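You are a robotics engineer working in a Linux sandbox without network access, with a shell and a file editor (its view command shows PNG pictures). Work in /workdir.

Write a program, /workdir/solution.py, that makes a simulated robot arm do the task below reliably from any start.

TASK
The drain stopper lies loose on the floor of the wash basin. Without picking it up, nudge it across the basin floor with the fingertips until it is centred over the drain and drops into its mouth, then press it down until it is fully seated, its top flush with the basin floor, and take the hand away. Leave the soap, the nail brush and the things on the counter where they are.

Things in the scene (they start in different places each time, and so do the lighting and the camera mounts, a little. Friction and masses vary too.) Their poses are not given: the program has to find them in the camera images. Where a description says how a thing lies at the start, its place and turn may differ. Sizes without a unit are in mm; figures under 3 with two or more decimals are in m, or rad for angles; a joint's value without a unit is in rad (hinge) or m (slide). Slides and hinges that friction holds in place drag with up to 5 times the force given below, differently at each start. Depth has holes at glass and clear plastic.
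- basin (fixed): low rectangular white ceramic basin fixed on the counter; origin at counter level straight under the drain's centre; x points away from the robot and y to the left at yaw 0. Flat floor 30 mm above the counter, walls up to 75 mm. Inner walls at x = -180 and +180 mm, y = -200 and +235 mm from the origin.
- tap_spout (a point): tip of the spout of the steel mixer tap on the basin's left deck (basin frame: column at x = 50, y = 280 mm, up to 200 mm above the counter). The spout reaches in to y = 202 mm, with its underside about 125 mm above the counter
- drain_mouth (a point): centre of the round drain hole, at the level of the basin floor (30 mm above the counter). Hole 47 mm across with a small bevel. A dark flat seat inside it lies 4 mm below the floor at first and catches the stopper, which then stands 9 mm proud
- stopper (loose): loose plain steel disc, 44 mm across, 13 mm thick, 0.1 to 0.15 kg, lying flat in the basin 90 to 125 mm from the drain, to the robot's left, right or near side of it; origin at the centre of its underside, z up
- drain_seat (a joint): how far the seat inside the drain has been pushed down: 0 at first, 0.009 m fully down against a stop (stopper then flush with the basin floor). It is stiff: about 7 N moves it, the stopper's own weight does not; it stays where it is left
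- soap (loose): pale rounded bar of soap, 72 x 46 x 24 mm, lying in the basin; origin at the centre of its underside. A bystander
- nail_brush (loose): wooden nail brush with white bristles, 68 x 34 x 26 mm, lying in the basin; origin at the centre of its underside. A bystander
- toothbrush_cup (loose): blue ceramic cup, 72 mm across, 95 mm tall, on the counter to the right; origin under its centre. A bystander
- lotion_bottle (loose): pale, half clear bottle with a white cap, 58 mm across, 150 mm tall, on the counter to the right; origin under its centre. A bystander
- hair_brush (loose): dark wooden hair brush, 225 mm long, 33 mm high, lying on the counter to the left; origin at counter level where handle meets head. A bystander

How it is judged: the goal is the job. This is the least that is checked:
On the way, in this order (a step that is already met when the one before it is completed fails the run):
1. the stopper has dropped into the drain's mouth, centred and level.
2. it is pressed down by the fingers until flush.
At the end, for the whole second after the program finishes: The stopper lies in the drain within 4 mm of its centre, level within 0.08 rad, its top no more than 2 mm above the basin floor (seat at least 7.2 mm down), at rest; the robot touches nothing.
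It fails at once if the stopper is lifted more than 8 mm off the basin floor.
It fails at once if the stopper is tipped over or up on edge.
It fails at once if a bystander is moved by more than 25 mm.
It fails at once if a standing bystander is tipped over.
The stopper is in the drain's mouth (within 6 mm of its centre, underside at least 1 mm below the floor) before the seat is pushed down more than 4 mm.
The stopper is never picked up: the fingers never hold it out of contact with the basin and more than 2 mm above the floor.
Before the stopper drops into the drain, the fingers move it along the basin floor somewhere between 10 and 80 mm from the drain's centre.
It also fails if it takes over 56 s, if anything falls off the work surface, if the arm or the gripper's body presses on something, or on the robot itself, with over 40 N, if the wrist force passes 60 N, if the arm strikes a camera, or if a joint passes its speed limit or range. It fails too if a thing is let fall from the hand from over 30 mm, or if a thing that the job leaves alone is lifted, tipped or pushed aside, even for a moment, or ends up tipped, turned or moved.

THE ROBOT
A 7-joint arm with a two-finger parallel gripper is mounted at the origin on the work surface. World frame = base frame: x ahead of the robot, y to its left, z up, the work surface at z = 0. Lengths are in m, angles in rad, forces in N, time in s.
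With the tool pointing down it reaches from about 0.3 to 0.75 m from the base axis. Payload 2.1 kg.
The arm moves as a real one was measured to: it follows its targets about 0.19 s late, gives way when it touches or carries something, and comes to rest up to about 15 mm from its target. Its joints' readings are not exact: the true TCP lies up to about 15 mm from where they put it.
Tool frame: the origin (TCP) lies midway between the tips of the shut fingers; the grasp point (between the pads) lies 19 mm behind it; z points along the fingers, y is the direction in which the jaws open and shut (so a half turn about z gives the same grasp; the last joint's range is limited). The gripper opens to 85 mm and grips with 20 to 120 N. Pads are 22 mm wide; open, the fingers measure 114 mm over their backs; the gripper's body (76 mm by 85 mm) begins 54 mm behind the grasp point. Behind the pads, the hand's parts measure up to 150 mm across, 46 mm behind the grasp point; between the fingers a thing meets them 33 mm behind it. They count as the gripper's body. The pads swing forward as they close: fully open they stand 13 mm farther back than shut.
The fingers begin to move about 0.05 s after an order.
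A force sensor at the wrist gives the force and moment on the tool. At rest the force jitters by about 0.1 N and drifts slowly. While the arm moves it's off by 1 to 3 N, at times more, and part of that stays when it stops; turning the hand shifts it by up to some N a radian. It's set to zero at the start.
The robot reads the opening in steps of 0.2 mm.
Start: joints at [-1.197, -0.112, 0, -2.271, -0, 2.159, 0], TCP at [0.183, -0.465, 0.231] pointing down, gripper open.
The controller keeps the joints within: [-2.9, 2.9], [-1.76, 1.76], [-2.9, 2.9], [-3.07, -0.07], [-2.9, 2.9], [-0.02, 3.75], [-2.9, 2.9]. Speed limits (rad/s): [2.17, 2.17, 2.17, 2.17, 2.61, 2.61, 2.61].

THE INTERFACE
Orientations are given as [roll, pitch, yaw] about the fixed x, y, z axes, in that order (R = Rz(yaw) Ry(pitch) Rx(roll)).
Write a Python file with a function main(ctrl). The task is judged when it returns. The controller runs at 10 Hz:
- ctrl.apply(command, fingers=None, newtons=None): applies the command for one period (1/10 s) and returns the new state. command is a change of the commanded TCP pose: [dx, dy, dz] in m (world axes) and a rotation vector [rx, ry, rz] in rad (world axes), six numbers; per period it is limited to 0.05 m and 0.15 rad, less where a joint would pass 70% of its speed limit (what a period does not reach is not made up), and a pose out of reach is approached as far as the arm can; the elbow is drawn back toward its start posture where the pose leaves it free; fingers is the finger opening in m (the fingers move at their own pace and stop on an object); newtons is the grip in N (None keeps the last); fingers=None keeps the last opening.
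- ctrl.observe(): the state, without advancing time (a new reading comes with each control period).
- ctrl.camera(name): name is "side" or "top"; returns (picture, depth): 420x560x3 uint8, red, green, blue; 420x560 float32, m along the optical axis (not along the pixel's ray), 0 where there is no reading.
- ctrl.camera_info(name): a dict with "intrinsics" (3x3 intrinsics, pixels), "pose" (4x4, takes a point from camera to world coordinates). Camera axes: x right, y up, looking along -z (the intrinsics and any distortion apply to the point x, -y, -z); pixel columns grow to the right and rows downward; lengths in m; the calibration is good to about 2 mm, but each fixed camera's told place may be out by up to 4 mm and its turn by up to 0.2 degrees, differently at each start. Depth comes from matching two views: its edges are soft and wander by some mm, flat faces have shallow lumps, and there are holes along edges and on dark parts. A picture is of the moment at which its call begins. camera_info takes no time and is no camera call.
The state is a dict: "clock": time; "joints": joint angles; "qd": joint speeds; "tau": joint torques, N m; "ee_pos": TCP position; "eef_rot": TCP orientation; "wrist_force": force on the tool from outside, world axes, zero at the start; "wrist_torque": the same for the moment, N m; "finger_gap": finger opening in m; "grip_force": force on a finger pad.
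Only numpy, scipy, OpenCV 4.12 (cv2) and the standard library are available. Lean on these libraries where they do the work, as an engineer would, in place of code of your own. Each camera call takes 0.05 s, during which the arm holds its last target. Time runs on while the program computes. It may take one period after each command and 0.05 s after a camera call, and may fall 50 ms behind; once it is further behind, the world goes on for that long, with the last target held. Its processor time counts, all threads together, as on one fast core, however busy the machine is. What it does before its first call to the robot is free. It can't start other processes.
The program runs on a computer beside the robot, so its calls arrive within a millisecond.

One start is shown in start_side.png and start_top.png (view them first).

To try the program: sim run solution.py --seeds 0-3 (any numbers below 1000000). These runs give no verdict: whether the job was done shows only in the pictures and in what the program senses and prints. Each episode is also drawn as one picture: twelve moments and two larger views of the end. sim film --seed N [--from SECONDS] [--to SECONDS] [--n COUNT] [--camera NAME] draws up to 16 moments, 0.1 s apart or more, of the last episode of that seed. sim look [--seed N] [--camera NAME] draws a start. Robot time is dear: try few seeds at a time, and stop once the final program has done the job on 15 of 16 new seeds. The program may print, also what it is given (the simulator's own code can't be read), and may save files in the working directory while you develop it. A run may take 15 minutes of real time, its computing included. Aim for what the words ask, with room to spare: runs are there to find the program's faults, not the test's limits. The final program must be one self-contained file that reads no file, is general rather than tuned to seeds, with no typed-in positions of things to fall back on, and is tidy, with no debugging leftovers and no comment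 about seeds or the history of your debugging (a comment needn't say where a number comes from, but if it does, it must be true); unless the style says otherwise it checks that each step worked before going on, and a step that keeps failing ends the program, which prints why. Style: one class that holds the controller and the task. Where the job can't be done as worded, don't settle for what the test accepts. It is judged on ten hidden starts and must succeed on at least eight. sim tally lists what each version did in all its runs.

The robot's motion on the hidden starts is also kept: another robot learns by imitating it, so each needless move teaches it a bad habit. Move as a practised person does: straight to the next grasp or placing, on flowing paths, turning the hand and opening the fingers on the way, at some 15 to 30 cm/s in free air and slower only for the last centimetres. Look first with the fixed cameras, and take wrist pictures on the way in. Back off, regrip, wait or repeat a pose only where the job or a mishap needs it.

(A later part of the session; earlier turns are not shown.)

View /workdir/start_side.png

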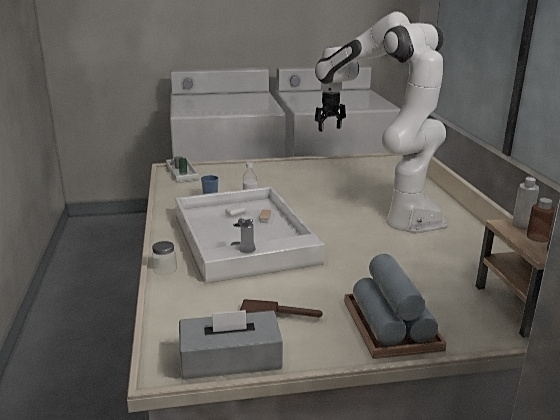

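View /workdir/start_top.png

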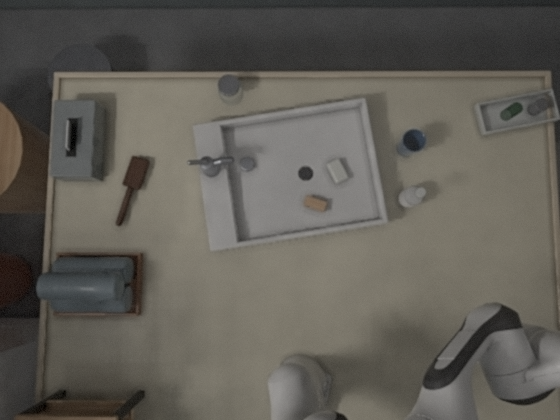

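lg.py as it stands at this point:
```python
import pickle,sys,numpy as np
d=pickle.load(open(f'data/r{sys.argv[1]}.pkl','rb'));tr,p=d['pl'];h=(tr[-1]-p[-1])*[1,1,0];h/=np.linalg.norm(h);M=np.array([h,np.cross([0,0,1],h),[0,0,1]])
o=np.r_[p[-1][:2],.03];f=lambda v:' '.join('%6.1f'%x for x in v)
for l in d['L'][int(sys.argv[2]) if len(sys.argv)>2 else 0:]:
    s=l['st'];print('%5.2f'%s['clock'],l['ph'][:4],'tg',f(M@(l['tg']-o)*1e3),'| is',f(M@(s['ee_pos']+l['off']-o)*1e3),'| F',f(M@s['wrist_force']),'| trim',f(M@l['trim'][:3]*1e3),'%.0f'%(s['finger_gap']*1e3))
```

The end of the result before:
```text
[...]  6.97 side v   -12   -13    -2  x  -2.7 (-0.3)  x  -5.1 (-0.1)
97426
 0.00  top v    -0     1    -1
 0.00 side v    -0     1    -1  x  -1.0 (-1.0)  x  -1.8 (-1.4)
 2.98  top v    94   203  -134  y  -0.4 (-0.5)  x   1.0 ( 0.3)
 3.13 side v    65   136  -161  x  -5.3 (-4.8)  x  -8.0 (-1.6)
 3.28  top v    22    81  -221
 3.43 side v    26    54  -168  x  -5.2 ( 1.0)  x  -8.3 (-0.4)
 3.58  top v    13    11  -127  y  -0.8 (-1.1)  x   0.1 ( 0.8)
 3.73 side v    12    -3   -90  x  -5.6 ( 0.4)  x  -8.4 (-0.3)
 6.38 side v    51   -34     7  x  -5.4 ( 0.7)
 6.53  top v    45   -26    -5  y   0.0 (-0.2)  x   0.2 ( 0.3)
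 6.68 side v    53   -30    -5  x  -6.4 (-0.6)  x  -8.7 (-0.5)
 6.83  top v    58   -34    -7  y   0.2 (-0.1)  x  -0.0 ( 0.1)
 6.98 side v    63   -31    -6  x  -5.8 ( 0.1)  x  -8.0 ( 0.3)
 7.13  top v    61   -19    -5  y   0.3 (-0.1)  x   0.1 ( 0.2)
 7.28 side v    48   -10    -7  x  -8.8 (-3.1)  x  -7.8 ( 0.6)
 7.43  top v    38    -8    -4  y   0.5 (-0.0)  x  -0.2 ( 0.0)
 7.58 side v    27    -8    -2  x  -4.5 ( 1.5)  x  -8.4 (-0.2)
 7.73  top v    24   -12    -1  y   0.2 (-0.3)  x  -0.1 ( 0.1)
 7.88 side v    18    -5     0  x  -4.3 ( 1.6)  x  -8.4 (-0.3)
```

```bash
cd /workdir; python lg.py 97426 26 | head -70
```

View /workdir/pics/film_14_3.png

```text
 3.13 reac tg -101.9  110.1   81.3 | is -118.3   91.5  126.8 | F   -0.3    1.5    0.1 | trim    4.9    9.4   -1.6 28
 3.28 reac tg -100.0  113.4   55.0 | is -114.1  105.6   91.5 | F    0.9    0.4   -0.6 | trim    5.2    9.7   -2.4 28
 3.43 reac tg -100.0  113.5   37.4 | is -109.0  114.8   61.9 | F   -0.9    0.8   -0.4 | trim    7.3    9.4   -4.4 28
 3.58 reac tg -100.0  113.5   26.2 | is -104.8  118.3   40.3 | F   -0.6    0.3   -0.6 | trim    8.5    8.2   -5.2 28
 3.73 reac tg -100.0  113.5   19.1 | is -102.0  117.4   24.7 | F    0.1   -0.2   -0.1 | trim    9.0    7.1   -4.8 28
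 3.88 reac tg -100.0  113.5   14.5 | is -100.7  117.6   13.6 | F   -0.1    0.1   -0.5 | trim    9.2    6.1   -3.6 28
 3.98 reac tg -100.0  113.5   11.9 | is -100.3  118.4    9.1 | F   -0.1   -0.2   -0.2 | trim    9.2    4.9   -1.9 28
 4.08 reac tg -100.0  113.5    9.4 | is  -99.4  118.6    6.3 | F   -0.3    0.2   -0.2 | trim    9.0    3.6   -0.2 28
 4.18 reac tg -100.0  113.5    6.9 | is  -98.2  118.1    5.0 | F    0.1    0.2   -0.5 | trim    8.6    2.4    1.1 28
 4.28 reac tg -100.0  113.5    4.4 | is  -96.7  117.2    4.5 | F   -0.0    0.1   -0.1 | trim    7.8    1.5    2.0 28
 4.38 reac tg -100.0  113.5    1.9 | is  -95.5  116.2    4.0 | F   -0.3   -0.1    0.0 | trim    6.6    0.8    2.3 28
 4.48 reac tg -100.0  113.5   -0.6 | is  -94.9  115.2    3.0 | F   -0.2    0.2    0.2 | trim    5.4    0.4    2.3 28
 4.58 reac tg -100.0  113.5   -3.1 | is  -94.5  114.5    1.6 | F   -0.2    0.0    0.2 | trim    4.0    0.1    1.9 28
 4.68 reac tg -100.0  113.5   -5.6 | is  -94.2  114.1   -0.3 | F   -0.1    0.0    0.0 | trim    2.6   -0.1    1.5 28
 4.78 reac tg -100.0  113.5   -8.1 | is  -94.1  114.0   -1.0 | F   -3.2    0.1    7.4 | trim    1.1   -0.2    0.6 28
 4.88 push tg  -99.1  111.2    3.0 | is  -93.6  113.6   -0.0 | F   -4.0    0.3   10.4 | trim   -0.4   -0.3   -0.9 28
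 4.98 push tg  -98.1  108.8    3.0 | is  -94.5  113.4    0.2 | F   -0.1    0.7   -0.1 | trim   -1.6   -0.7   -1.3 28
 5.08 push tg  -97.2  106.5    3.0 | is  -95.8  111.2    0.1 | F   -0.4    1.5    2.1 | trim   -2.2   -1.1   -0.5 28
 5.18 push tg  -96.3  104.2    3.0 | is  -95.6  110.1    0.0 | F   -1.3    3.8    4.9 | trim   -2.8   -1.7    0.2 28
 5.28 push tg  -95.2   99.3    3.0 | is  -95.5  109.9    0.0 | F   -1.0    4.2    4.2 | trim   -3.0   -2.9    1.0 28
 5.38 push tg  -94.0   94.5    3.0 | is  -95.2  107.8    0.1 | F   -0.3    3.5    3.6 | trim   -3.2   -4.5    1.7 28
 5.48 push tg  -92.2   88.2    3.0 | is  -94.3  102.9    0.1 | F   -1.0    3.6    3.0 | trim   -3.2   -6.1    2.4 28
 5.58 push tg  -90.1   81.5    3.0 | is  -93.2   96.0    0.1 | F   -0.4    2.7    2.4 | trim   -3.1   -7.4    3.1 28
 5.68 push tg  -87.8   74.9    3.0 | is  -92.1   87.9    0.2 | F   -0.7    2.4    2.6 | trim   -2.8   -8.4    3.8 28
 5.78 push tg  -85.2   68.4    3.0 | is  -90.9   79.6    0.2 | F   -0.5    1.4    1.5 | trim   -2.3   -8.8    4.5 28
 5.88 push tg  -82.4   62.0    3.0 | is  -89.4   70.8    0.3 | F   -0.8    1.6   -0.3 | trim   -1.5   -8.8    5.2 28
 5.98 push tg  -79.2   55.7    3.0 | is  -87.5   61.1    0.6 | F   -0.6    0.4   -0.5 | trim   -0.5   -7.9    5.8 28
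 6.08 push tg  -75.7   49.7    3.0 | is  -84.6   52.5    1.8 | F   -0.5   -0.3   -1.0 | trim    0.6   -6.4    6.1 28
 6.18 push tg  -71.9   43.8    3.0 | is  -80.5   45.6    3.8 | F   -0.2   -0.7   -0.4 | trim    1.4   -4.7    5.9 28
 6.28 push tg  -67.8   38.1    3.0 | is  -75.7   40.5    5.8 | F   -0.5    0.4   -0.1 | trim    2.0   -3.3    5.2 28
 6.38 push tg  -63.3   32.8    3.0 | is  -70.9   36.4    6.9 | F   -0.3    0.3   -0.5 | trim    2.4   -2.3    4.2 28
 6.53 push tg  -55.9   25.3    3.0 | is  -64.0   31.0    7.0 | F   -0.9    0.1   -0.0 | trim    2.7   -1.9    3.2 28
 6.68 push tg  -47.7   18.8    3.0 | is  -57.0   26.2    6.4 | F   -0.6    0.7    0.1 | trim    3.1   -2.2    2.3 28
 6.83 push tg  -38.9   13.2    3.0 | is  -49.2   20.4    5.7 | F   -0.7    0.3   -0.3 | trim    3.6   -2.7    1.6 28
 6.98 push tg  -30.6    8.9    3.0 | is  -40.3   14.7    5.0 | F   -0.1    0.2   -0.0 | trim    4.1   -3.1    1.1 28
 7.13 push tg  -24.1    6.3    3.0 | is  -31.0   10.1    4.2 | F    0.3   -0.0   -0.9 | trim    4.3   -3.4    0.8 28
 7.28 push tg  -18.9    4.5    3.0 | is  -22.9    7.0    3.3 | F   -0.2   -0.3    0.0 | trim    4.1   -3.6    0.8 28
 7.43 push tg  -14.7    3.3    3.0 | is  -16.2    5.2    2.5 | F   -0.3    0.0   -0.3 | trim    3.6   -3.7    0.9 28
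 7.58 push tg  -10.7    2.1    3.0 | is  -11.6    3.4    2.0 | F   -0.4   -0.1   -0.1 | trim    2.9   -3.7    1.1 28
 7.73 push tg   -7.7    1.5    3.0 | is   -8.1    1.2    1.9 | F   -0.2   -0.2   -0.1 | trim    2.3   -3.5    1.4 28
 7.88 push tg   -4.8    1.0    3.0 | is   -5.0   -0.6    1.8 | F   -0.3   -0.3    0.0 | trim    1.6   -3.0    1.7 28
 8.03 push tg   -1.9    0.4    3.0 | is   -2.7   -0.9    1.9 | F   -0.4   -0.2   -0.1 | trim    1.1   -2.6    2.0 28
 8.13 push tg    0.1    0.0    3.0 | is   -1.2   -0.7    2.0 | F   -0.7   -0.3   -0.3 | trim    1.1   -2.6    2.0 28
 8.23 push tg    2.1   -0.0    3.0 | is    0.6   -0.6    2.3 | F   -0.5    0.1   -0.3 | trim    1.1   -2.6    2.0 28
 8.33 push tg    4.1    0.0    3.0 | is    2.1   -0.5    2.5 | F   -0.9   -0.6   -0.2 | trim    1.1   -2.6    2.0 28
 8.43 push tg    6.1   -0.0    3.0 | is    2.5   -0.8    2.2 | F   -2.1   -0.9    0.9 | trim    1.1   -2.6    2.0 28
 8.53 push tg    8.1   -0.0    3.0 | is    2.9   -1.3    2.3 | F   -2.4   -1.0    0.2 | trim    1.1   -2.6    2.0 28
 8.63 push tg   10.1   -0.0    3.0 | is    3.3   -2.0    2.2 | F   -3.7   -0.1    1.5 | trim    1.1   -2.6    2.0 28
 8.73 pres tg    2.2   -2.0    6.6 | is    3.4   -2.1    2.4 | F   -3.7   -0.1    0.9 | trim    2.6   -2.0    2.1 28
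 8.83 pres tg    2.9   -1.8   14.3 | is    2.9   -2.5    2.4 | F   -1.8    0.5   -0.4 | trim    3.2   -1.7    2.8 28
 8.93 pres tg    7.0   -1.4   21.1 | is    3.8   -3.0    4.8 | F   -2.7    0.5   -0.7 | trim    2.9   -1.4    4.4 28
 9.03 pres tg   13.7   -0.9   25.4 | is    5.2   -2.9    9.3 | F   -2.6    0.8   -0.8 | trim    3.0   -1.1    6.7 28
 9.13 pres tg   21.5   -0.4   25.6 | is    7.6   -2.8   15.5 | F   -8.2    0.5    3.6 | trim    3.8   -0.7    8.7 22
 9.23 pres tg   26.9   -0.1   20.1 | is    6.2   -2.7   20.6 | F  -10.4    0.4    5.0 | trim    6.9   -0.1   10.0 8
 9.33 pres tg   27.9   -0.0   14.4 | is    8.8   -3.2   25.1 | F  -13.5   -0.5   10.0 | trim   10.9    0.6    9.3 0
 9.43 pres tg   28.0    0.0   14.0 | is   11.0   -3.5   27.2 | F  -16.1   -0.1   13.6 | trim   15.0    1.5    6.7 0
 9.53 pres tg   28.0    0.0   11.0 | is   11.9   -3.3   28.0 | F  -18.0   -0.2   16.3 | trim   15.0    1.5    6.7 0
 9.63 pres tg   28.0    0.0    5.0 | is   12.3   -3.1   28.2 | F  -19.6   -0.3   18.0 | trim   15.0    1.5    6.7 0
 9.73 pres tg   28.0    0.0   -1.0 | is   12.2   -3.3   28.0 | F  -19.8   -0.3   18.3 | trim   15.0    1.5    6.7 0
 9.83 pres tg   28.0    0.0   -7.0 | is   10.8   -3.3   26.6 | F  -20.1   -0.4   17.9 | trim   15.0    1.5    6.7 0
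 9.93 pres tg   28.0    0.0  -13.0 | is    6.6   -3.1   21.4 | F  -19.3   -0.6   13.7 | trim   15.0    1.5    6.7 0
10.03 pres tg   28.0    0.0  -16.0 | is    1.2   -2.8   11.1 | F  -18.7    0.1    6.7 | trim   15.0    1.5    6.7 0
10.13 pres tg   28.0    0.0  -19.0 | is   -1.0   -2.6    0.8 | F  -30.9    0.8   25.0 | trim   15.0    1.5    6.7 0
10.23 pres tg   28.0    0.0  -25.0 | is   -1.5   -2.5    0.8 | F  -21.2   -1.2   14.5 | trim   15.0    1.5    6.7 0
10.33 pres tg   28.0    0.0  -28.0 | is   -1.5   -2.5    0.7 | F  -22.5   -0.4   23.9 | trim   15.0    1.5    6.7 0
10.43 pres tg   28.0    0.0  -34.0 | is   -1.5   -2.5    0.6 | F  -23.4   -0.1   24.5 | trim   15.0    1.5    6.7 0
10.53 pres tg   28.0    0.0  -40.0 | is   -1.5   -2.5    0.6 | F  -24.0   -0.1   27.4 | trim   15.0    1.5    6.7 0
10.63 pres tg   28.0    0.0  -46.0 | is   -1.5   -2.5    0.5 | F  -25.3    0.1   30.3 | trim   15.0    1.5    6.7 0
10.73 pres tg   28.0    0.0  -52.0 | is   -1.5   -2.5    0.4 | F  -26.2   -0.0   33.8 | trim   15.0    1.5    6.7 0
10.83 with tg   -1.6   -2.6    5.9 | is   -1.6   -2.5    0.4 | F  -26.7   -0.3   35.4 | trim   22.4    2.1   -5.8 0
```

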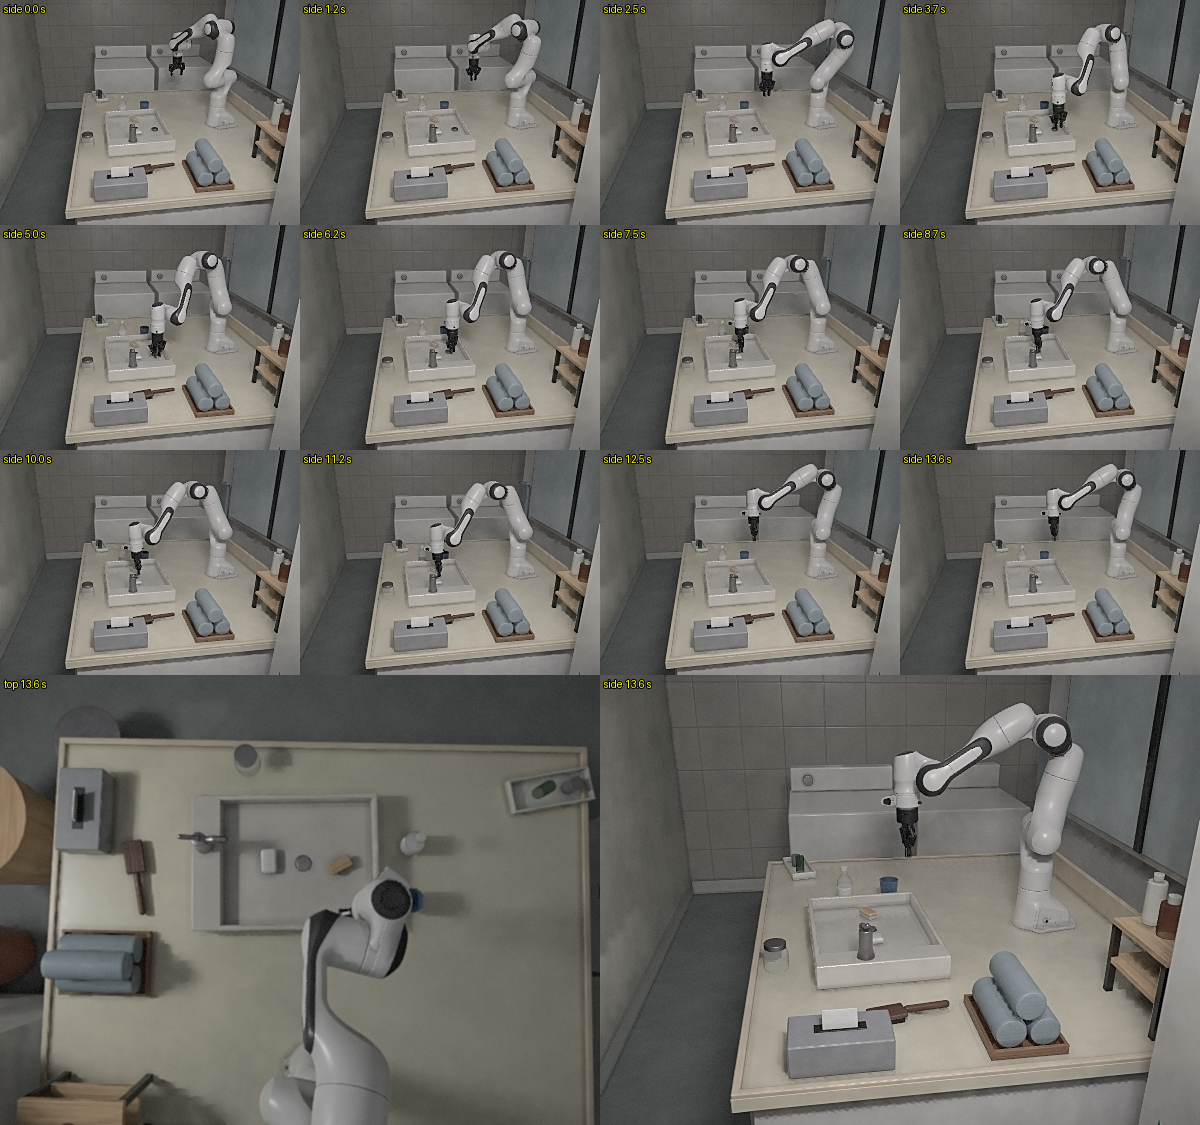

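```bash
cd /workdir; mkdir -p old; cp data/r*.pkl old/; cat > fit.py <<'E'
import pickle,glob,numpy as np,solution as S
from scipy.spatial.transform import Rotation as R
from scipy.optimize import least_squares
np.set_printoptions(precision=3,suppress=True,linewidth=200)
X=[]
for f in glob.glob('old/r*.pkl'):
    L=pickle.load(open(f,'rb'))['L']
    for a,l,b in zip(L,L[1:],L[2:]):
        s=l['st'];F=np.linalg.norm(s['wrist_force'])
        if F>2 and np.linalg.norm(s['wrist_force']-a['st']['wrist_force'])>3.5:continue
        r=R.from_euler('xyz',s['eef_rot']);J=S.jacobian(s['joints'],s['ee_pos'])
        e=np.r_[l['cp']-s['ee_pos'],(R.from_quat(l['cr'])*r.inv()).as_rotvec()]
        dc=np.r_[l['cp']-a['cp'],(R.from_quat(l['cr'])*R.from_quat(a['cr']).inv()).as_rotvec()]
        dt=b['st']['clock']-a['st']['clock']
        X.append((J,e,dc,(b['st']['joints']-a['st']['joints'])/dt,(b['st']['qd']-a['st']['qd'])/dt,s['wrist_force']*(F>2),s['qd']))
J,e,dc,qd,qdd,F,qm=map(np.array,zip(*X));JT=J.transpose(0,2,1);mv=lambda A,x:np.einsum('nij,nj->ni',A,x)
p0=np.r_[400,15,40,30,50,25,35,25,10, .6,.8,.6,.8,.3,.3,.2, 4,6,5,5,3,2,1, 37,2, .5,.01, 1,1,1,.5,.1,.1,.1,2]
def res(x,w=1):
    p=p0*np.exp(x[:len(p0)]);K=JT@np.diag(np.repeat(p[:2],3))@J+np.diag(p[2:9])
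    tau=p[9:16]*np.tanh(qd/p[26])+p[16:23]*qd+mv(JT,np.repeat(p[23:25],3)*mv(J,qd))+p[27:34]*qdd+mv(JT[:,:,:3],p[34]*mv(J,qdd)[:,:3]-F)+x[len(p0):]
    r=(e-p[25]*dc-mv(J,np.linalg.solve(K,tau[...,None])[...,0]))*[1e3,1e3,1e3,200,200,200]
    return np.r_[r.ravel(),x*2] if w else r
f=least_squares(res,np.zeros(len(p0)+7),loss='soft_l1');p=p0*np.exp(f.x[:-7])
print(len(e),res(f.x*0,0).std(0),res(f.x,0).std(0))
for n,s in dict(Kx=p[:2],Kq=p[2:9],fr=p[9:16],Dq=p[16:23],Dx=p[23:25],dl=p[25:27],M=p[27:],bias=f.x[-7:]).items():print(n,s)
L=pickle.load(open('old/r18365.pkl','rb'))['L']
for l in L[10:75:2]:print(l['st']['clock'],l['st']['joints'],l['st']['qd'],l['sl'])
E
python fit.py
```

```text
382 [5.811 4.258 5.144 1.612 2.69  1.972] [3.257 1.441 3.286 1.073 1.347 0.642]
Kx [212.549   4.958]
Kq [166.302  61.25  137.536  17.705  79.504  28.263   3.236]
fr [0.829 1.159 0.886 0.482 1.731 0.805 0.094]
Dq [17.417 10.439 13.637  5.872  6.101  3.313  0.366]
Dx [12.485  0.598]
dl [0.793 0.001]
M [0.337 1.218 0.624 0.252 0.041 0.021 0.013 1.03 ]
bias [ 1.253 -0.935 -0.526  0.176  0.287  0.096 -0.008]
1.375 [-1.017 -0.443  0.177 -2.58   0.083  2.14   0.308] [ 0.359 -0.467  0.3   -0.338  0.232 -0.107  0.556] [ 1. -1.  1. -1.  1. -1.  1.]
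1.575 [-0.94  -0.525  0.238 -2.638  0.132  2.121  0.426] [ 0.412 -0.353  0.314 -0.234  0.252 -0.085  0.625] [ 1. -1.  1. -1.  1. -1.  1.]
1.775 [-0.853 -0.582  0.302 -2.673  0.182  2.108  0.558] [ 0.452 -0.213  0.323 -0.126  0.246 -0.041  0.695] [ 1. -1.  1. -1.  1. -1.  1.]
1.975 [-0.761 -0.609  0.367 -2.687  0.228  2.105  0.702] [ 0.454 -0.055  0.328 -0.012  0.212 -0.001  0.748] [ 1. -1.  1. -1.  1. -1.  1.]
2.175 [-0.674 -0.61   0.433 -2.685  0.265  2.105  0.854] [ 0.398  0.029  0.339  0.059  0.144 -0.001  0.767] [1. 1. 1. 1. 1. 1. 1.]
2.375 [-0.604 -0.571  0.502 -2.651  0.285  2.115  1.01 ] [0.323 0.349 0.338 0.24  0.043 0.145 0.802] [1. 1. 1. 1. 1. 1. 1.]
2.575 [-0.543 -0.485  0.569 -2.599  0.286  2.157  1.174] [ 0.274  0.496  0.345  0.276 -0.001  0.26   0.826] [1. 1. 1. 1. 1. 1. 1.]
2.775 [-0.495 -0.375  0.639 -2.541  0.273  2.216  1.342] [ 0.206  0.61   0.343  0.31  -0.251  0.317  0.894] [ 1.  1.  1.  1. -1.  1.  1.]
2.975 [-0.459 -0.235  0.703 -2.475  0.176  2.284  1.537] [ 0.176  0.798  0.246  0.337 -0.653  0.374  1.012] [-1.  1.  1.  1. -1.  1.  1.]
3.275 [-0.4    0.02   0.727 -2.392 -0.052  2.403  1.808] [ 0.179  0.857 -0.012  0.197 -0.735  0.407  0.738] [-1.  1.  1. -1. -1.  1.  1.]
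3.575 [-0.321  0.221  0.652 -2.366 -0.226  2.525  1.953] [ 0.233  0.438 -0.297  0.037 -0.287  0.273  0.184] [ 1.  1. -1. -1. -1.  1.  1.]
3.875 [-0.249  0.302  0.568 -2.351 -0.279  2.581  1.983] [ 0.195  0.133 -0.212  0.041 -0.066  0.096  0.031] [ 1.     1.    -1.    -0.608 -1.     1.     1.   ]
4.075 [-0.207  0.318  0.524 -2.342 -0.283  2.593  1.984] [ 0.218  0.031 -0.224  0.045 -0.003  0.028  0.002] [ 1.     1.    -1.     0.332 -1.     1.     1.   ]
4.275 [-0.166  0.319  0.482 -2.334 -0.283  2.596  1.984] [ 0.198  0.001 -0.2    0.036  0.001  0.011  0.001] [ 1.  1. -1.  1. -1.  1.  1.]
4.475 [-0.128  0.319  0.444 -2.332 -0.283  2.603  1.984] [ 0.176  0.003 -0.181 -0.002  0.     0.043 -0.001] [ 1.  1. -1.  1. -1.  1.  1.]
4.675 [-0.095  0.321  0.41  -2.332 -0.283  2.613  1.984] [ 0.152  0.022 -0.156 -0.013  0.002  0.071 -0.011] [ 1.  1. -1.  1. -1.  1.  1.]
4.875 [-0.068  0.323  0.383 -2.337 -0.272  2.627  1.973] [ 0.118 -0.008 -0.121 -0.011  0.091  0.045 -0.079] [ 1.  1. -1.  1. -1.  1.  1.]
5.075 [-0.054  0.316  0.367 -2.346 -0.232  2.635  1.934] [-0.    -0.094 -0.014 -0.127  0.4    0.013 -0.41 ] [-1.    -1.     0.258 -1.     1.    -0.067 -1.   ]
5.275 [-0.054  0.295  0.358 -2.377 -0.186  2.65   1.882] [ 0.005 -0.08  -0.077 -0.129  0.103  0.102 -0.147] [-1. -1. -1. -1.  1.  1. -1.]
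5.475 [-0.044  0.284  0.334 -2.392 -0.174  2.659  1.862] [ 0.075 -0.042 -0.155 -0.033  0.034 -0.    -0.082] [-1. -1. -1. -1.  1.  1. -1.]
5.675 [-0.032  0.278  0.301 -2.395 -0.167  2.659  1.842] [ 0.04  -0.02  -0.163 -0.002  0.045 -0.005 -0.13 ] [-1. -1. -1. -1.  1.  1. -1.]
5.875 [-0.028  0.274  0.271 -2.395 -0.156  2.659  1.811] [ 0.003 -0.019 -0.138  0.     0.067  0.001 -0.179] [-1. -1. -1. -1.  1.  1. -1.]
6.075 [-0.028  0.27   0.245 -2.395 -0.141  2.659  1.773] [-0.    -0.022 -0.127  0.003  0.075 -0.001 -0.191] [-1. -1. -1. -1.  1.  1. -1.]
6.275 [-0.028  0.266  0.22  -2.396 -0.126  2.659  1.735] [ 0.002 -0.022 -0.121 -0.01   0.077  0.    -0.188] [-1. -1. -1. -1.  1.  1. -1.]
6.575 [-0.028  0.26   0.187 -2.4   -0.107  2.659  1.684] [ 0.001 -0.012 -0.106 -0.01   0.049  0.    -0.151] [-1. -1. -1. -1.  1.  1. -1.]
6.875 [-0.036  0.256  0.156 -2.403 -0.091  2.659  1.632] [-0.057 -0.007 -0.075 -0.005  0.04  -0.    -0.16 ] [-1. -1. -1. -1.  1.  1. -1.]
7.175 [-0.05   0.255  0.136 -2.404 -0.079  2.659  1.588] [-0.031 -0.002 -0.051 -0.     0.031  0.001 -0.105] [-1.    -0.879 -1.    -0.674  1.     0.95  -1.   ]
7.475 [-0.053  0.255  0.122 -2.404 -0.07   2.659  1.564] [ 0.     0.001 -0.037  0.     0.022  0.003 -0.055] [-1.    -0.348 -1.     0.373  1.     0.645 -1.   ]
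7.775 [-0.053  0.255  0.109 -2.4   -0.063  2.651  1.547] [-0.001 -0.001 -0.035  0.03   0.018 -0.045 -0.048] [-1.     0.303 -1.     1.     1.     0.252 -1.   ]
7.975 [-0.053  0.255  0.102 -2.395 -0.058  2.644  1.535] [ 0.003 -0.    -0.039  0.018  0.03  -0.021 -0.065] [-1.     0.845 -1.     1.     1.    -0.072 -1.   ]
8.175 [-0.053  0.255  0.095 -2.392 -0.052  2.641  1.523] [ 0.001  0.008 -0.025  0.013  0.036  0.    -0.058] [-1.     1.    -1.     1.     1.    -0.448 -1.   ]
8.375 [-0.053  0.257  0.093 -2.389 -0.045  2.638  1.514] [ 0.001  0.005 -0.006  0.012  0.035 -0.019 -0.042] [-1.     1.    -1.     1.     1.    -0.878 -1.   ]
8.575 [-0.053  0.258  0.092 -2.387 -0.037  2.634  1.505] [-0.003 -0.001  0.003  0.007  0.031 -0.015 -0.02 ] [-0.173 -1.     0.733  0.119  1.    -1.    -0.119]
```

```bash
cd /workdir; cat > fit2.py <<'E'
import pickle,glob,numpy as np,solution as S
from scipy.spatial.transform import Rotation as R
np.set_printoptions(precision=4,suppress=True,linewidth=200)
def fk(q):
    o=np.zeros(3);F=np.eye(3)
    for (a,d,t),x in zip(S.LINKS,q):
        o=o+a*F[:,0];F=F@R.from_euler('XZ',[t*np.pi/2,x]).as_matrix();o=o+d*F[:,2]
    return o+.2804*F[:,2],R.from_matrix(F)
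q0=np.array([-1.197,-.112,0,-2.271,0,2.159,0])
def data(g):
  X=[]
  for f in sorted(glob.glob('old/r*.pkl')):
    L=pickle.load(open(f,'rb'))['L'];q=q0.copy()
    for l in L:
        qp=q.copy();J=S.jacobian(q,fk(q)[0]);q=q+g*(np.eye(7)-np.linalg.pinv(J)@J)@(q0-q)
        for _ in range(2):
            p,r=fk(q);q=q+np.linalg.pinv(S.jacobian(q,p))@np.r_[l['cp']-p,(R.from_quat(l['cr'])*r.inv()).as_rotvec()]
        l['qc']=q;l['dq']=q-qp
    for a,l,b in zip(L,L[1:],L[2:]):
        s=l['st'];dt=b['st']['clock']-a['st']['clock'];F=s['wrist_force']
        X.append((l['qc']-s['joints'],l['dq'],s['qd'],(b['st']['qd']-a['st']['qd'])/dt,S.jacobian(s['joints'],s['ee_pos'])[:3].T@F*(np.linalg.norm(F)>2.5),s['tau']))
  return map(np.array,zip(*X))
if __name__=='__main__':
 for g in(.04,.045,.05,.055,.06,.07):
  e,dq,qd,qdd,te,tau=data(g);o=[]
  for j in range(7):
    m=(abs(qd[:,j])>.01);A=np.c_[np.sign(qd[:,j]),qd[:,j],dq[:,j],qdd[:,j],te[:,j],np.ones(len(e))][m]
    c=np.linalg.lstsq(A,e[m,j],rcond=None)[0];o.append(np.r_[c,(A@c-e[m,j]).std()])
  print(g);print(np.array(o))
E
python fit2.py
```

```text
0.04
[[ 0.0416  0.6755 -0.1259  0.1876  0.009  -0.344   0.0978]
 [ 0.0181  0.1925  0.6838 -0.0105 -0.0127  0.0123  0.0371]
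 [-0.0851 -0.1354  1.3668 -0.1289 -0.0181  0.2256  0.102 ]
 [ 0.0196  0.1496  0.8828  0.0126 -0.0076  0.0028  0.0135]
 [-0.0718  0.4954  0.5823 -0.1081 -0.3454 -0.0666  0.1274]
 [ 0.0188  0.0625  0.9127  0.0049 -0.0124 -0.0221  0.0213]
 [-0.0033  0.047   1.0541 -0.0366  0.      0.0469  0.1   ]]
0.045
[[ 0.0458  0.6499 -0.1503  0.1829  0.0133 -0.3345  0.0969]
 [ 0.0177  0.1908  0.6928 -0.01   -0.0127  0.0107  0.0358]
 [-0.0788 -0.1351  1.3534 -0.1289 -0.0222  0.2195  0.1051]
 [ 0.0194  0.1494  0.8855  0.0127 -0.0076  0.0024  0.0134]
 [-0.07    0.4923  0.5785 -0.1048 -0.3229 -0.0617  0.1254]
 [ 0.0186  0.0629  0.9204  0.0047 -0.0126 -0.0211  0.0208]
 [-0.0026  0.0501  1.0558 -0.0356  0.      0.0435  0.0982]]
0.05
[[ 0.0498  0.6288 -0.1628  0.1785  0.0177 -0.327   0.0967]
 [ 0.0173  0.1893  0.7012 -0.0095 -0.0128  0.0093  0.0349]
 [-0.0739 -0.1328  1.3408 -0.129  -0.0264  0.2144  0.1083]
 [ 0.0193  0.1492  0.8887  0.0127 -0.0075  0.0021  0.0133]
 [-0.069   0.4904  0.5771 -0.1019 -0.3031 -0.0574  0.1241]
 [ 0.0186  0.0631  0.9278  0.0044 -0.0128 -0.0203  0.0205]
 [-0.0022  0.0528  1.0597 -0.0348  0.      0.0406  0.097 ]]
0.055
[[ 0.0536  0.6111 -0.1662  0.1743  0.0222 -0.3209  0.0969]
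 [ 0.0169  0.1881  0.7091 -0.0092 -0.0128  0.0082  0.0341]
 [-0.07   -0.129   1.3297 -0.129  -0.0305  0.2099  0.1115]
 [ 0.0191  0.149   0.8922  0.0127 -0.0075  0.0019  0.0132]
 [-0.0687  0.4893  0.5773 -0.0991 -0.2858 -0.0536  0.1232]
 [ 0.0187  0.0631  0.935   0.0042 -0.0129 -0.0196  0.0203]
 [-0.002   0.055   1.0651 -0.034   0.      0.0382  0.0961]]
0.06
[[ 0.0571  0.5961 -0.1626  0.1703  0.0265 -0.3159  0.0973]
 [ 0.0166  0.1871  0.7166 -0.0089 -0.0128  0.0073  0.0335]
 [-0.0671 -0.1241  1.3202 -0.129  -0.0345  0.206   0.1146]
 [ 0.019   0.1487  0.8957  0.0127 -0.0075  0.0017  0.0131]
 [-0.0687  0.4888  0.5789 -0.0966 -0.2705 -0.0501  0.1228]
 [ 0.0187  0.063   0.9417  0.004  -0.0129 -0.0191  0.0202]
 [-0.0019  0.0569  1.0715 -0.0333  0.      0.0361  0.0955]]
0.07
[[ 0.0634  0.5718 -0.1411  0.163   0.0345 -0.3083  0.0988]
 [ 0.016   0.1854  0.7303 -0.0084 -0.0129  0.0058  0.0325]
 [-0.0631 -0.1121  1.3063 -0.129  -0.0417  0.1994  0.1204]
 [ 0.0188  0.1482  0.9026  0.0127 -0.0075  0.0013  0.0131]
 [-0.0696  0.4888  0.5851 -0.092  -0.2451 -0.0441  0.1225]
 [ 0.0189  0.0627  0.9542  0.0036 -0.0129 -0.0182  0.02  ]
 [-0.0021  0.0599  1.0862 -0.0321  0.      0.0327  0.0949]]
```

```bash
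cd /workdir; cat > fit3.py <<'E'
from fit2 import *
A=[];y=[]
for f in sorted(glob.glob('old/r*.pkl')):
    L=pickle.load(open(f,'rb'))['L']
    for a,l in zip(L[4:],L[5:]):
        s=l['st'];q=(s['joints']+a['st']['joints'])/2;n=np.linalg.svd(S.jacobian(q,s['ee_pos']))[2][-1];n*=np.sign(n[2])
        A.append(n*(q0-q));y.append(n@(s['joints']-a['st']['joints']))
A=np.array(A);y=np.array(y);c=np.linalg.lstsq(A,y,rcond=None)[0];print(c,(A@c-y).std(),y.std())
print(np.c_[y,A.sum(1),A][:100:4])
E
python fit3.py
```

```text
[-0.0001 -0.2083  0.0715 -0.1666  0.1972  0.2743 -0.0014] 0.003535031241582844 0.010026060480093616
[[-0.002   0.0058  0.0186 -0.0002 -0.0181  0.     -0.0001  0.      0.0055]
 [-0.007   0.0308  0.0866 -0.0081 -0.0854  0.0007 -0.0142 -0.0001  0.0512]
 [-0.0154  0.0763  0.1755 -0.0348 -0.1529  0.0042 -0.0537 -0.002   0.14  ]
 [-0.0253  0.1446  0.2776 -0.0667 -0.2208  0.0083 -0.0964 -0.0046  0.2471]
 [-0.0333  0.2236  0.3697 -0.0766 -0.2987  0.0085 -0.1127 -0.0034  0.3368]
 [-0.0393  0.2823  0.4557 -0.037  -0.4099  0.0041 -0.0828  0.0047  0.3475]
 [-0.0197 -0.0962  0.572  -0.0093 -0.4981  0.0003 -0.012   0.0021 -0.1511]
 [-0.0225 -0.4257  0.598  -0.0517 -0.3319  0.0016 -0.1118  0.0252 -0.555 ]
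 [-0.0237 -0.3163  0.6515 -0.0454 -0.2816  0.0013 -0.1129  0.0258 -0.555 ]
 [-0.0208 -0.2261  0.6957 -0.039  -0.2399  0.0013 -0.1128  0.0263 -0.5576]
 [-0.025  -0.1332  0.7221 -0.0328 -0.2176  0.0013 -0.0862  0.0203 -0.5403]
 [-0.0182 -0.0272  0.7442 -0.025  -0.1964  0.0015 -0.0655  0.0157 -0.5016]
 [-0.0157  0.0695  0.7599 -0.0192 -0.1614  0.0013 -0.0557  0.0133 -0.4686]
 [-0.0212  0.1565  0.766  -0.0145 -0.1304  0.001  -0.0426  0.0102 -0.4332]
 [-0.0098  0.2427  0.7637 -0.0098 -0.0938  0.0007 -0.03    0.0071 -0.3953]
 [-0.007   0.2793  0.7562 -0.0077 -0.074   0.0006 -0.0231  0.0055 -0.3783]
 [-0.0049  0.3121  0.7583 -0.0064 -0.0627  0.0004 -0.0189  0.0044 -0.3631]
 [-0.0027  0.325   0.7579 -0.006  -0.0581  0.0003 -0.0143  0.0033 -0.3583]
 [-0.0044  0.3667  0.7667 -0.0052 -0.0561  0.0002 -0.0113  0.0026 -0.3303]
 [-0.0052  0.4628  0.7792 -0.0024 -0.0322  0.0002 -0.0091  0.002  -0.275 ]
 [ 0.      0.4147  0.7684 -0.0027 -0.0284  0.0002 -0.0104  0.0024 -0.3147]
 [-0.0021  0.3989  0.7657 -0.0028 -0.0276  0.0002 -0.0109  0.0025 -0.3283]
 [-0.0005  0.3691  0.7605 -0.0027 -0.0237  0.0003 -0.0117  0.0027 -0.3563]
 [-0.0023  0.5171  0.7887 -0.0014 -0.0228  0.     -0.002   0.0004 -0.246 ]
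 [ 0.0005  0.8829  0.7777 -0.      0.0109 -0.      0.0006 -0.0001  0.0938]]
```

```bash
cd /workdir; sed -i 's/@(q0-q)$/[:,2]*(-q[2])/; s/for g in(.*):/for g in(.08,.09,.1,.11,.12):/' fit2.py; grep -n "q\[2\]" fit2.py; python fit2.py
```

```text
15:        qp=q.copy();J=S.jacobian(q,fk(q)[0]);q=q+g*(np.eye(7)-np.linalg.pinv(J)@J)[:,2]*(-q[2])
0.08
[[ 0.0104  0.1067  0.814   0.0304 -0.0067 -0.0349  0.0231]
 [ 0.016   0.1587  0.8062  0.01   -0.0111 -0.0088  0.0134]
 [-0.0133  0.1558  0.6318 -0.006   0.0029  0.025   0.0223]
 [ 0.0181  0.1427  0.9414  0.0126 -0.0068 -0.003   0.0121]
 [ 0.0088  0.1539  0.6387 -0.0106 -0.0589 -0.0073  0.018 ]
 [ 0.0219  0.0597  1.0691  0.0032 -0.0151 -0.0028  0.0138]
 [ 0.0139  0.0927  0.8176  0.0029  0.     -0.0005  0.0139]]
0.09
[[ 0.0158  0.0573  0.8366  0.014  -0.0012 -0.0088  0.0157]
 [ 0.0156  0.158   0.8158  0.011  -0.0112 -0.0101  0.0128]
 [-0.004   0.1593  0.663   0.003  -0.0021  0.0048  0.0154]
 [ 0.0179  0.1422  0.9462  0.0126 -0.0068 -0.0034  0.0121]
 [ 0.0141  0.1246  0.7217 -0.0026 -0.0195  0.001   0.01  ]
 [ 0.0221  0.0612  1.0655  0.0032 -0.0151 -0.0017  0.0137]
 [ 0.0148  0.0918  0.8965  0.0045  0.     -0.0065  0.0092]]
0.1
[[ 0.0212  0.017   0.8816 -0.0011  0.0051  0.0125  0.0166]
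 [ 0.0152  0.1577  0.8227  0.0119 -0.0112 -0.011   0.0127]
 [ 0.0031  0.139   0.9444  0.0065 -0.0075 -0.0125  0.014 ]
 [ 0.0178  0.1417  0.9505  0.0125 -0.0069 -0.0037  0.0121]
 [ 0.0179  0.098   0.8283  0.0042  0.0158  0.0082  0.0096]
 [ 0.0223  0.0623  1.0623  0.0033 -0.0151 -0.0009  0.0137]
 [ 0.0153  0.0899  0.9827  0.0057  0.     -0.0116  0.0091]]
0.11
[[ 0.0264 -0.0152  0.9326 -0.015   0.0118  0.03    0.023 ]
 [ 0.0149  0.1576  0.8274  0.0127 -0.0112 -0.0117  0.0128]
 [ 0.0088  0.0991  1.4462  0.0049 -0.0129 -0.0272  0.0179]
 [ 0.0177  0.1413  0.9543  0.0125 -0.0069 -0.0039  0.0121]
 [ 0.0205  0.075   0.9433  0.0099  0.0474  0.0144  0.0147]
 [ 0.0224  0.0633  1.0596  0.0033 -0.015  -0.0002  0.0138]
 [ 0.0155  0.0881  1.0658  0.0066  0.     -0.0159  0.012 ]]
0.12
[[ 0.0314 -0.0399  0.9756 -0.0275  0.0185  0.0446  0.0308]
 [ 0.0146  0.1577  0.8306  0.0134 -0.0111 -0.0122  0.0131]
 [ 0.0134  0.0481  2.0929 -0.0005 -0.018  -0.0397  0.0237]
 [ 0.0176  0.1409  0.9575  0.0124 -0.0069 -0.0041  0.0121]
 [ 0.0224  0.0563  1.054   0.0151  0.0756  0.0199  0.0204]
 [ 0.0226  0.0641  1.0574  0.0033 -0.0149  0.0003  0.0138]
 [ 0.0155  0.087   1.1393  0.0073  0.     -0.0195  0.0155]]
```

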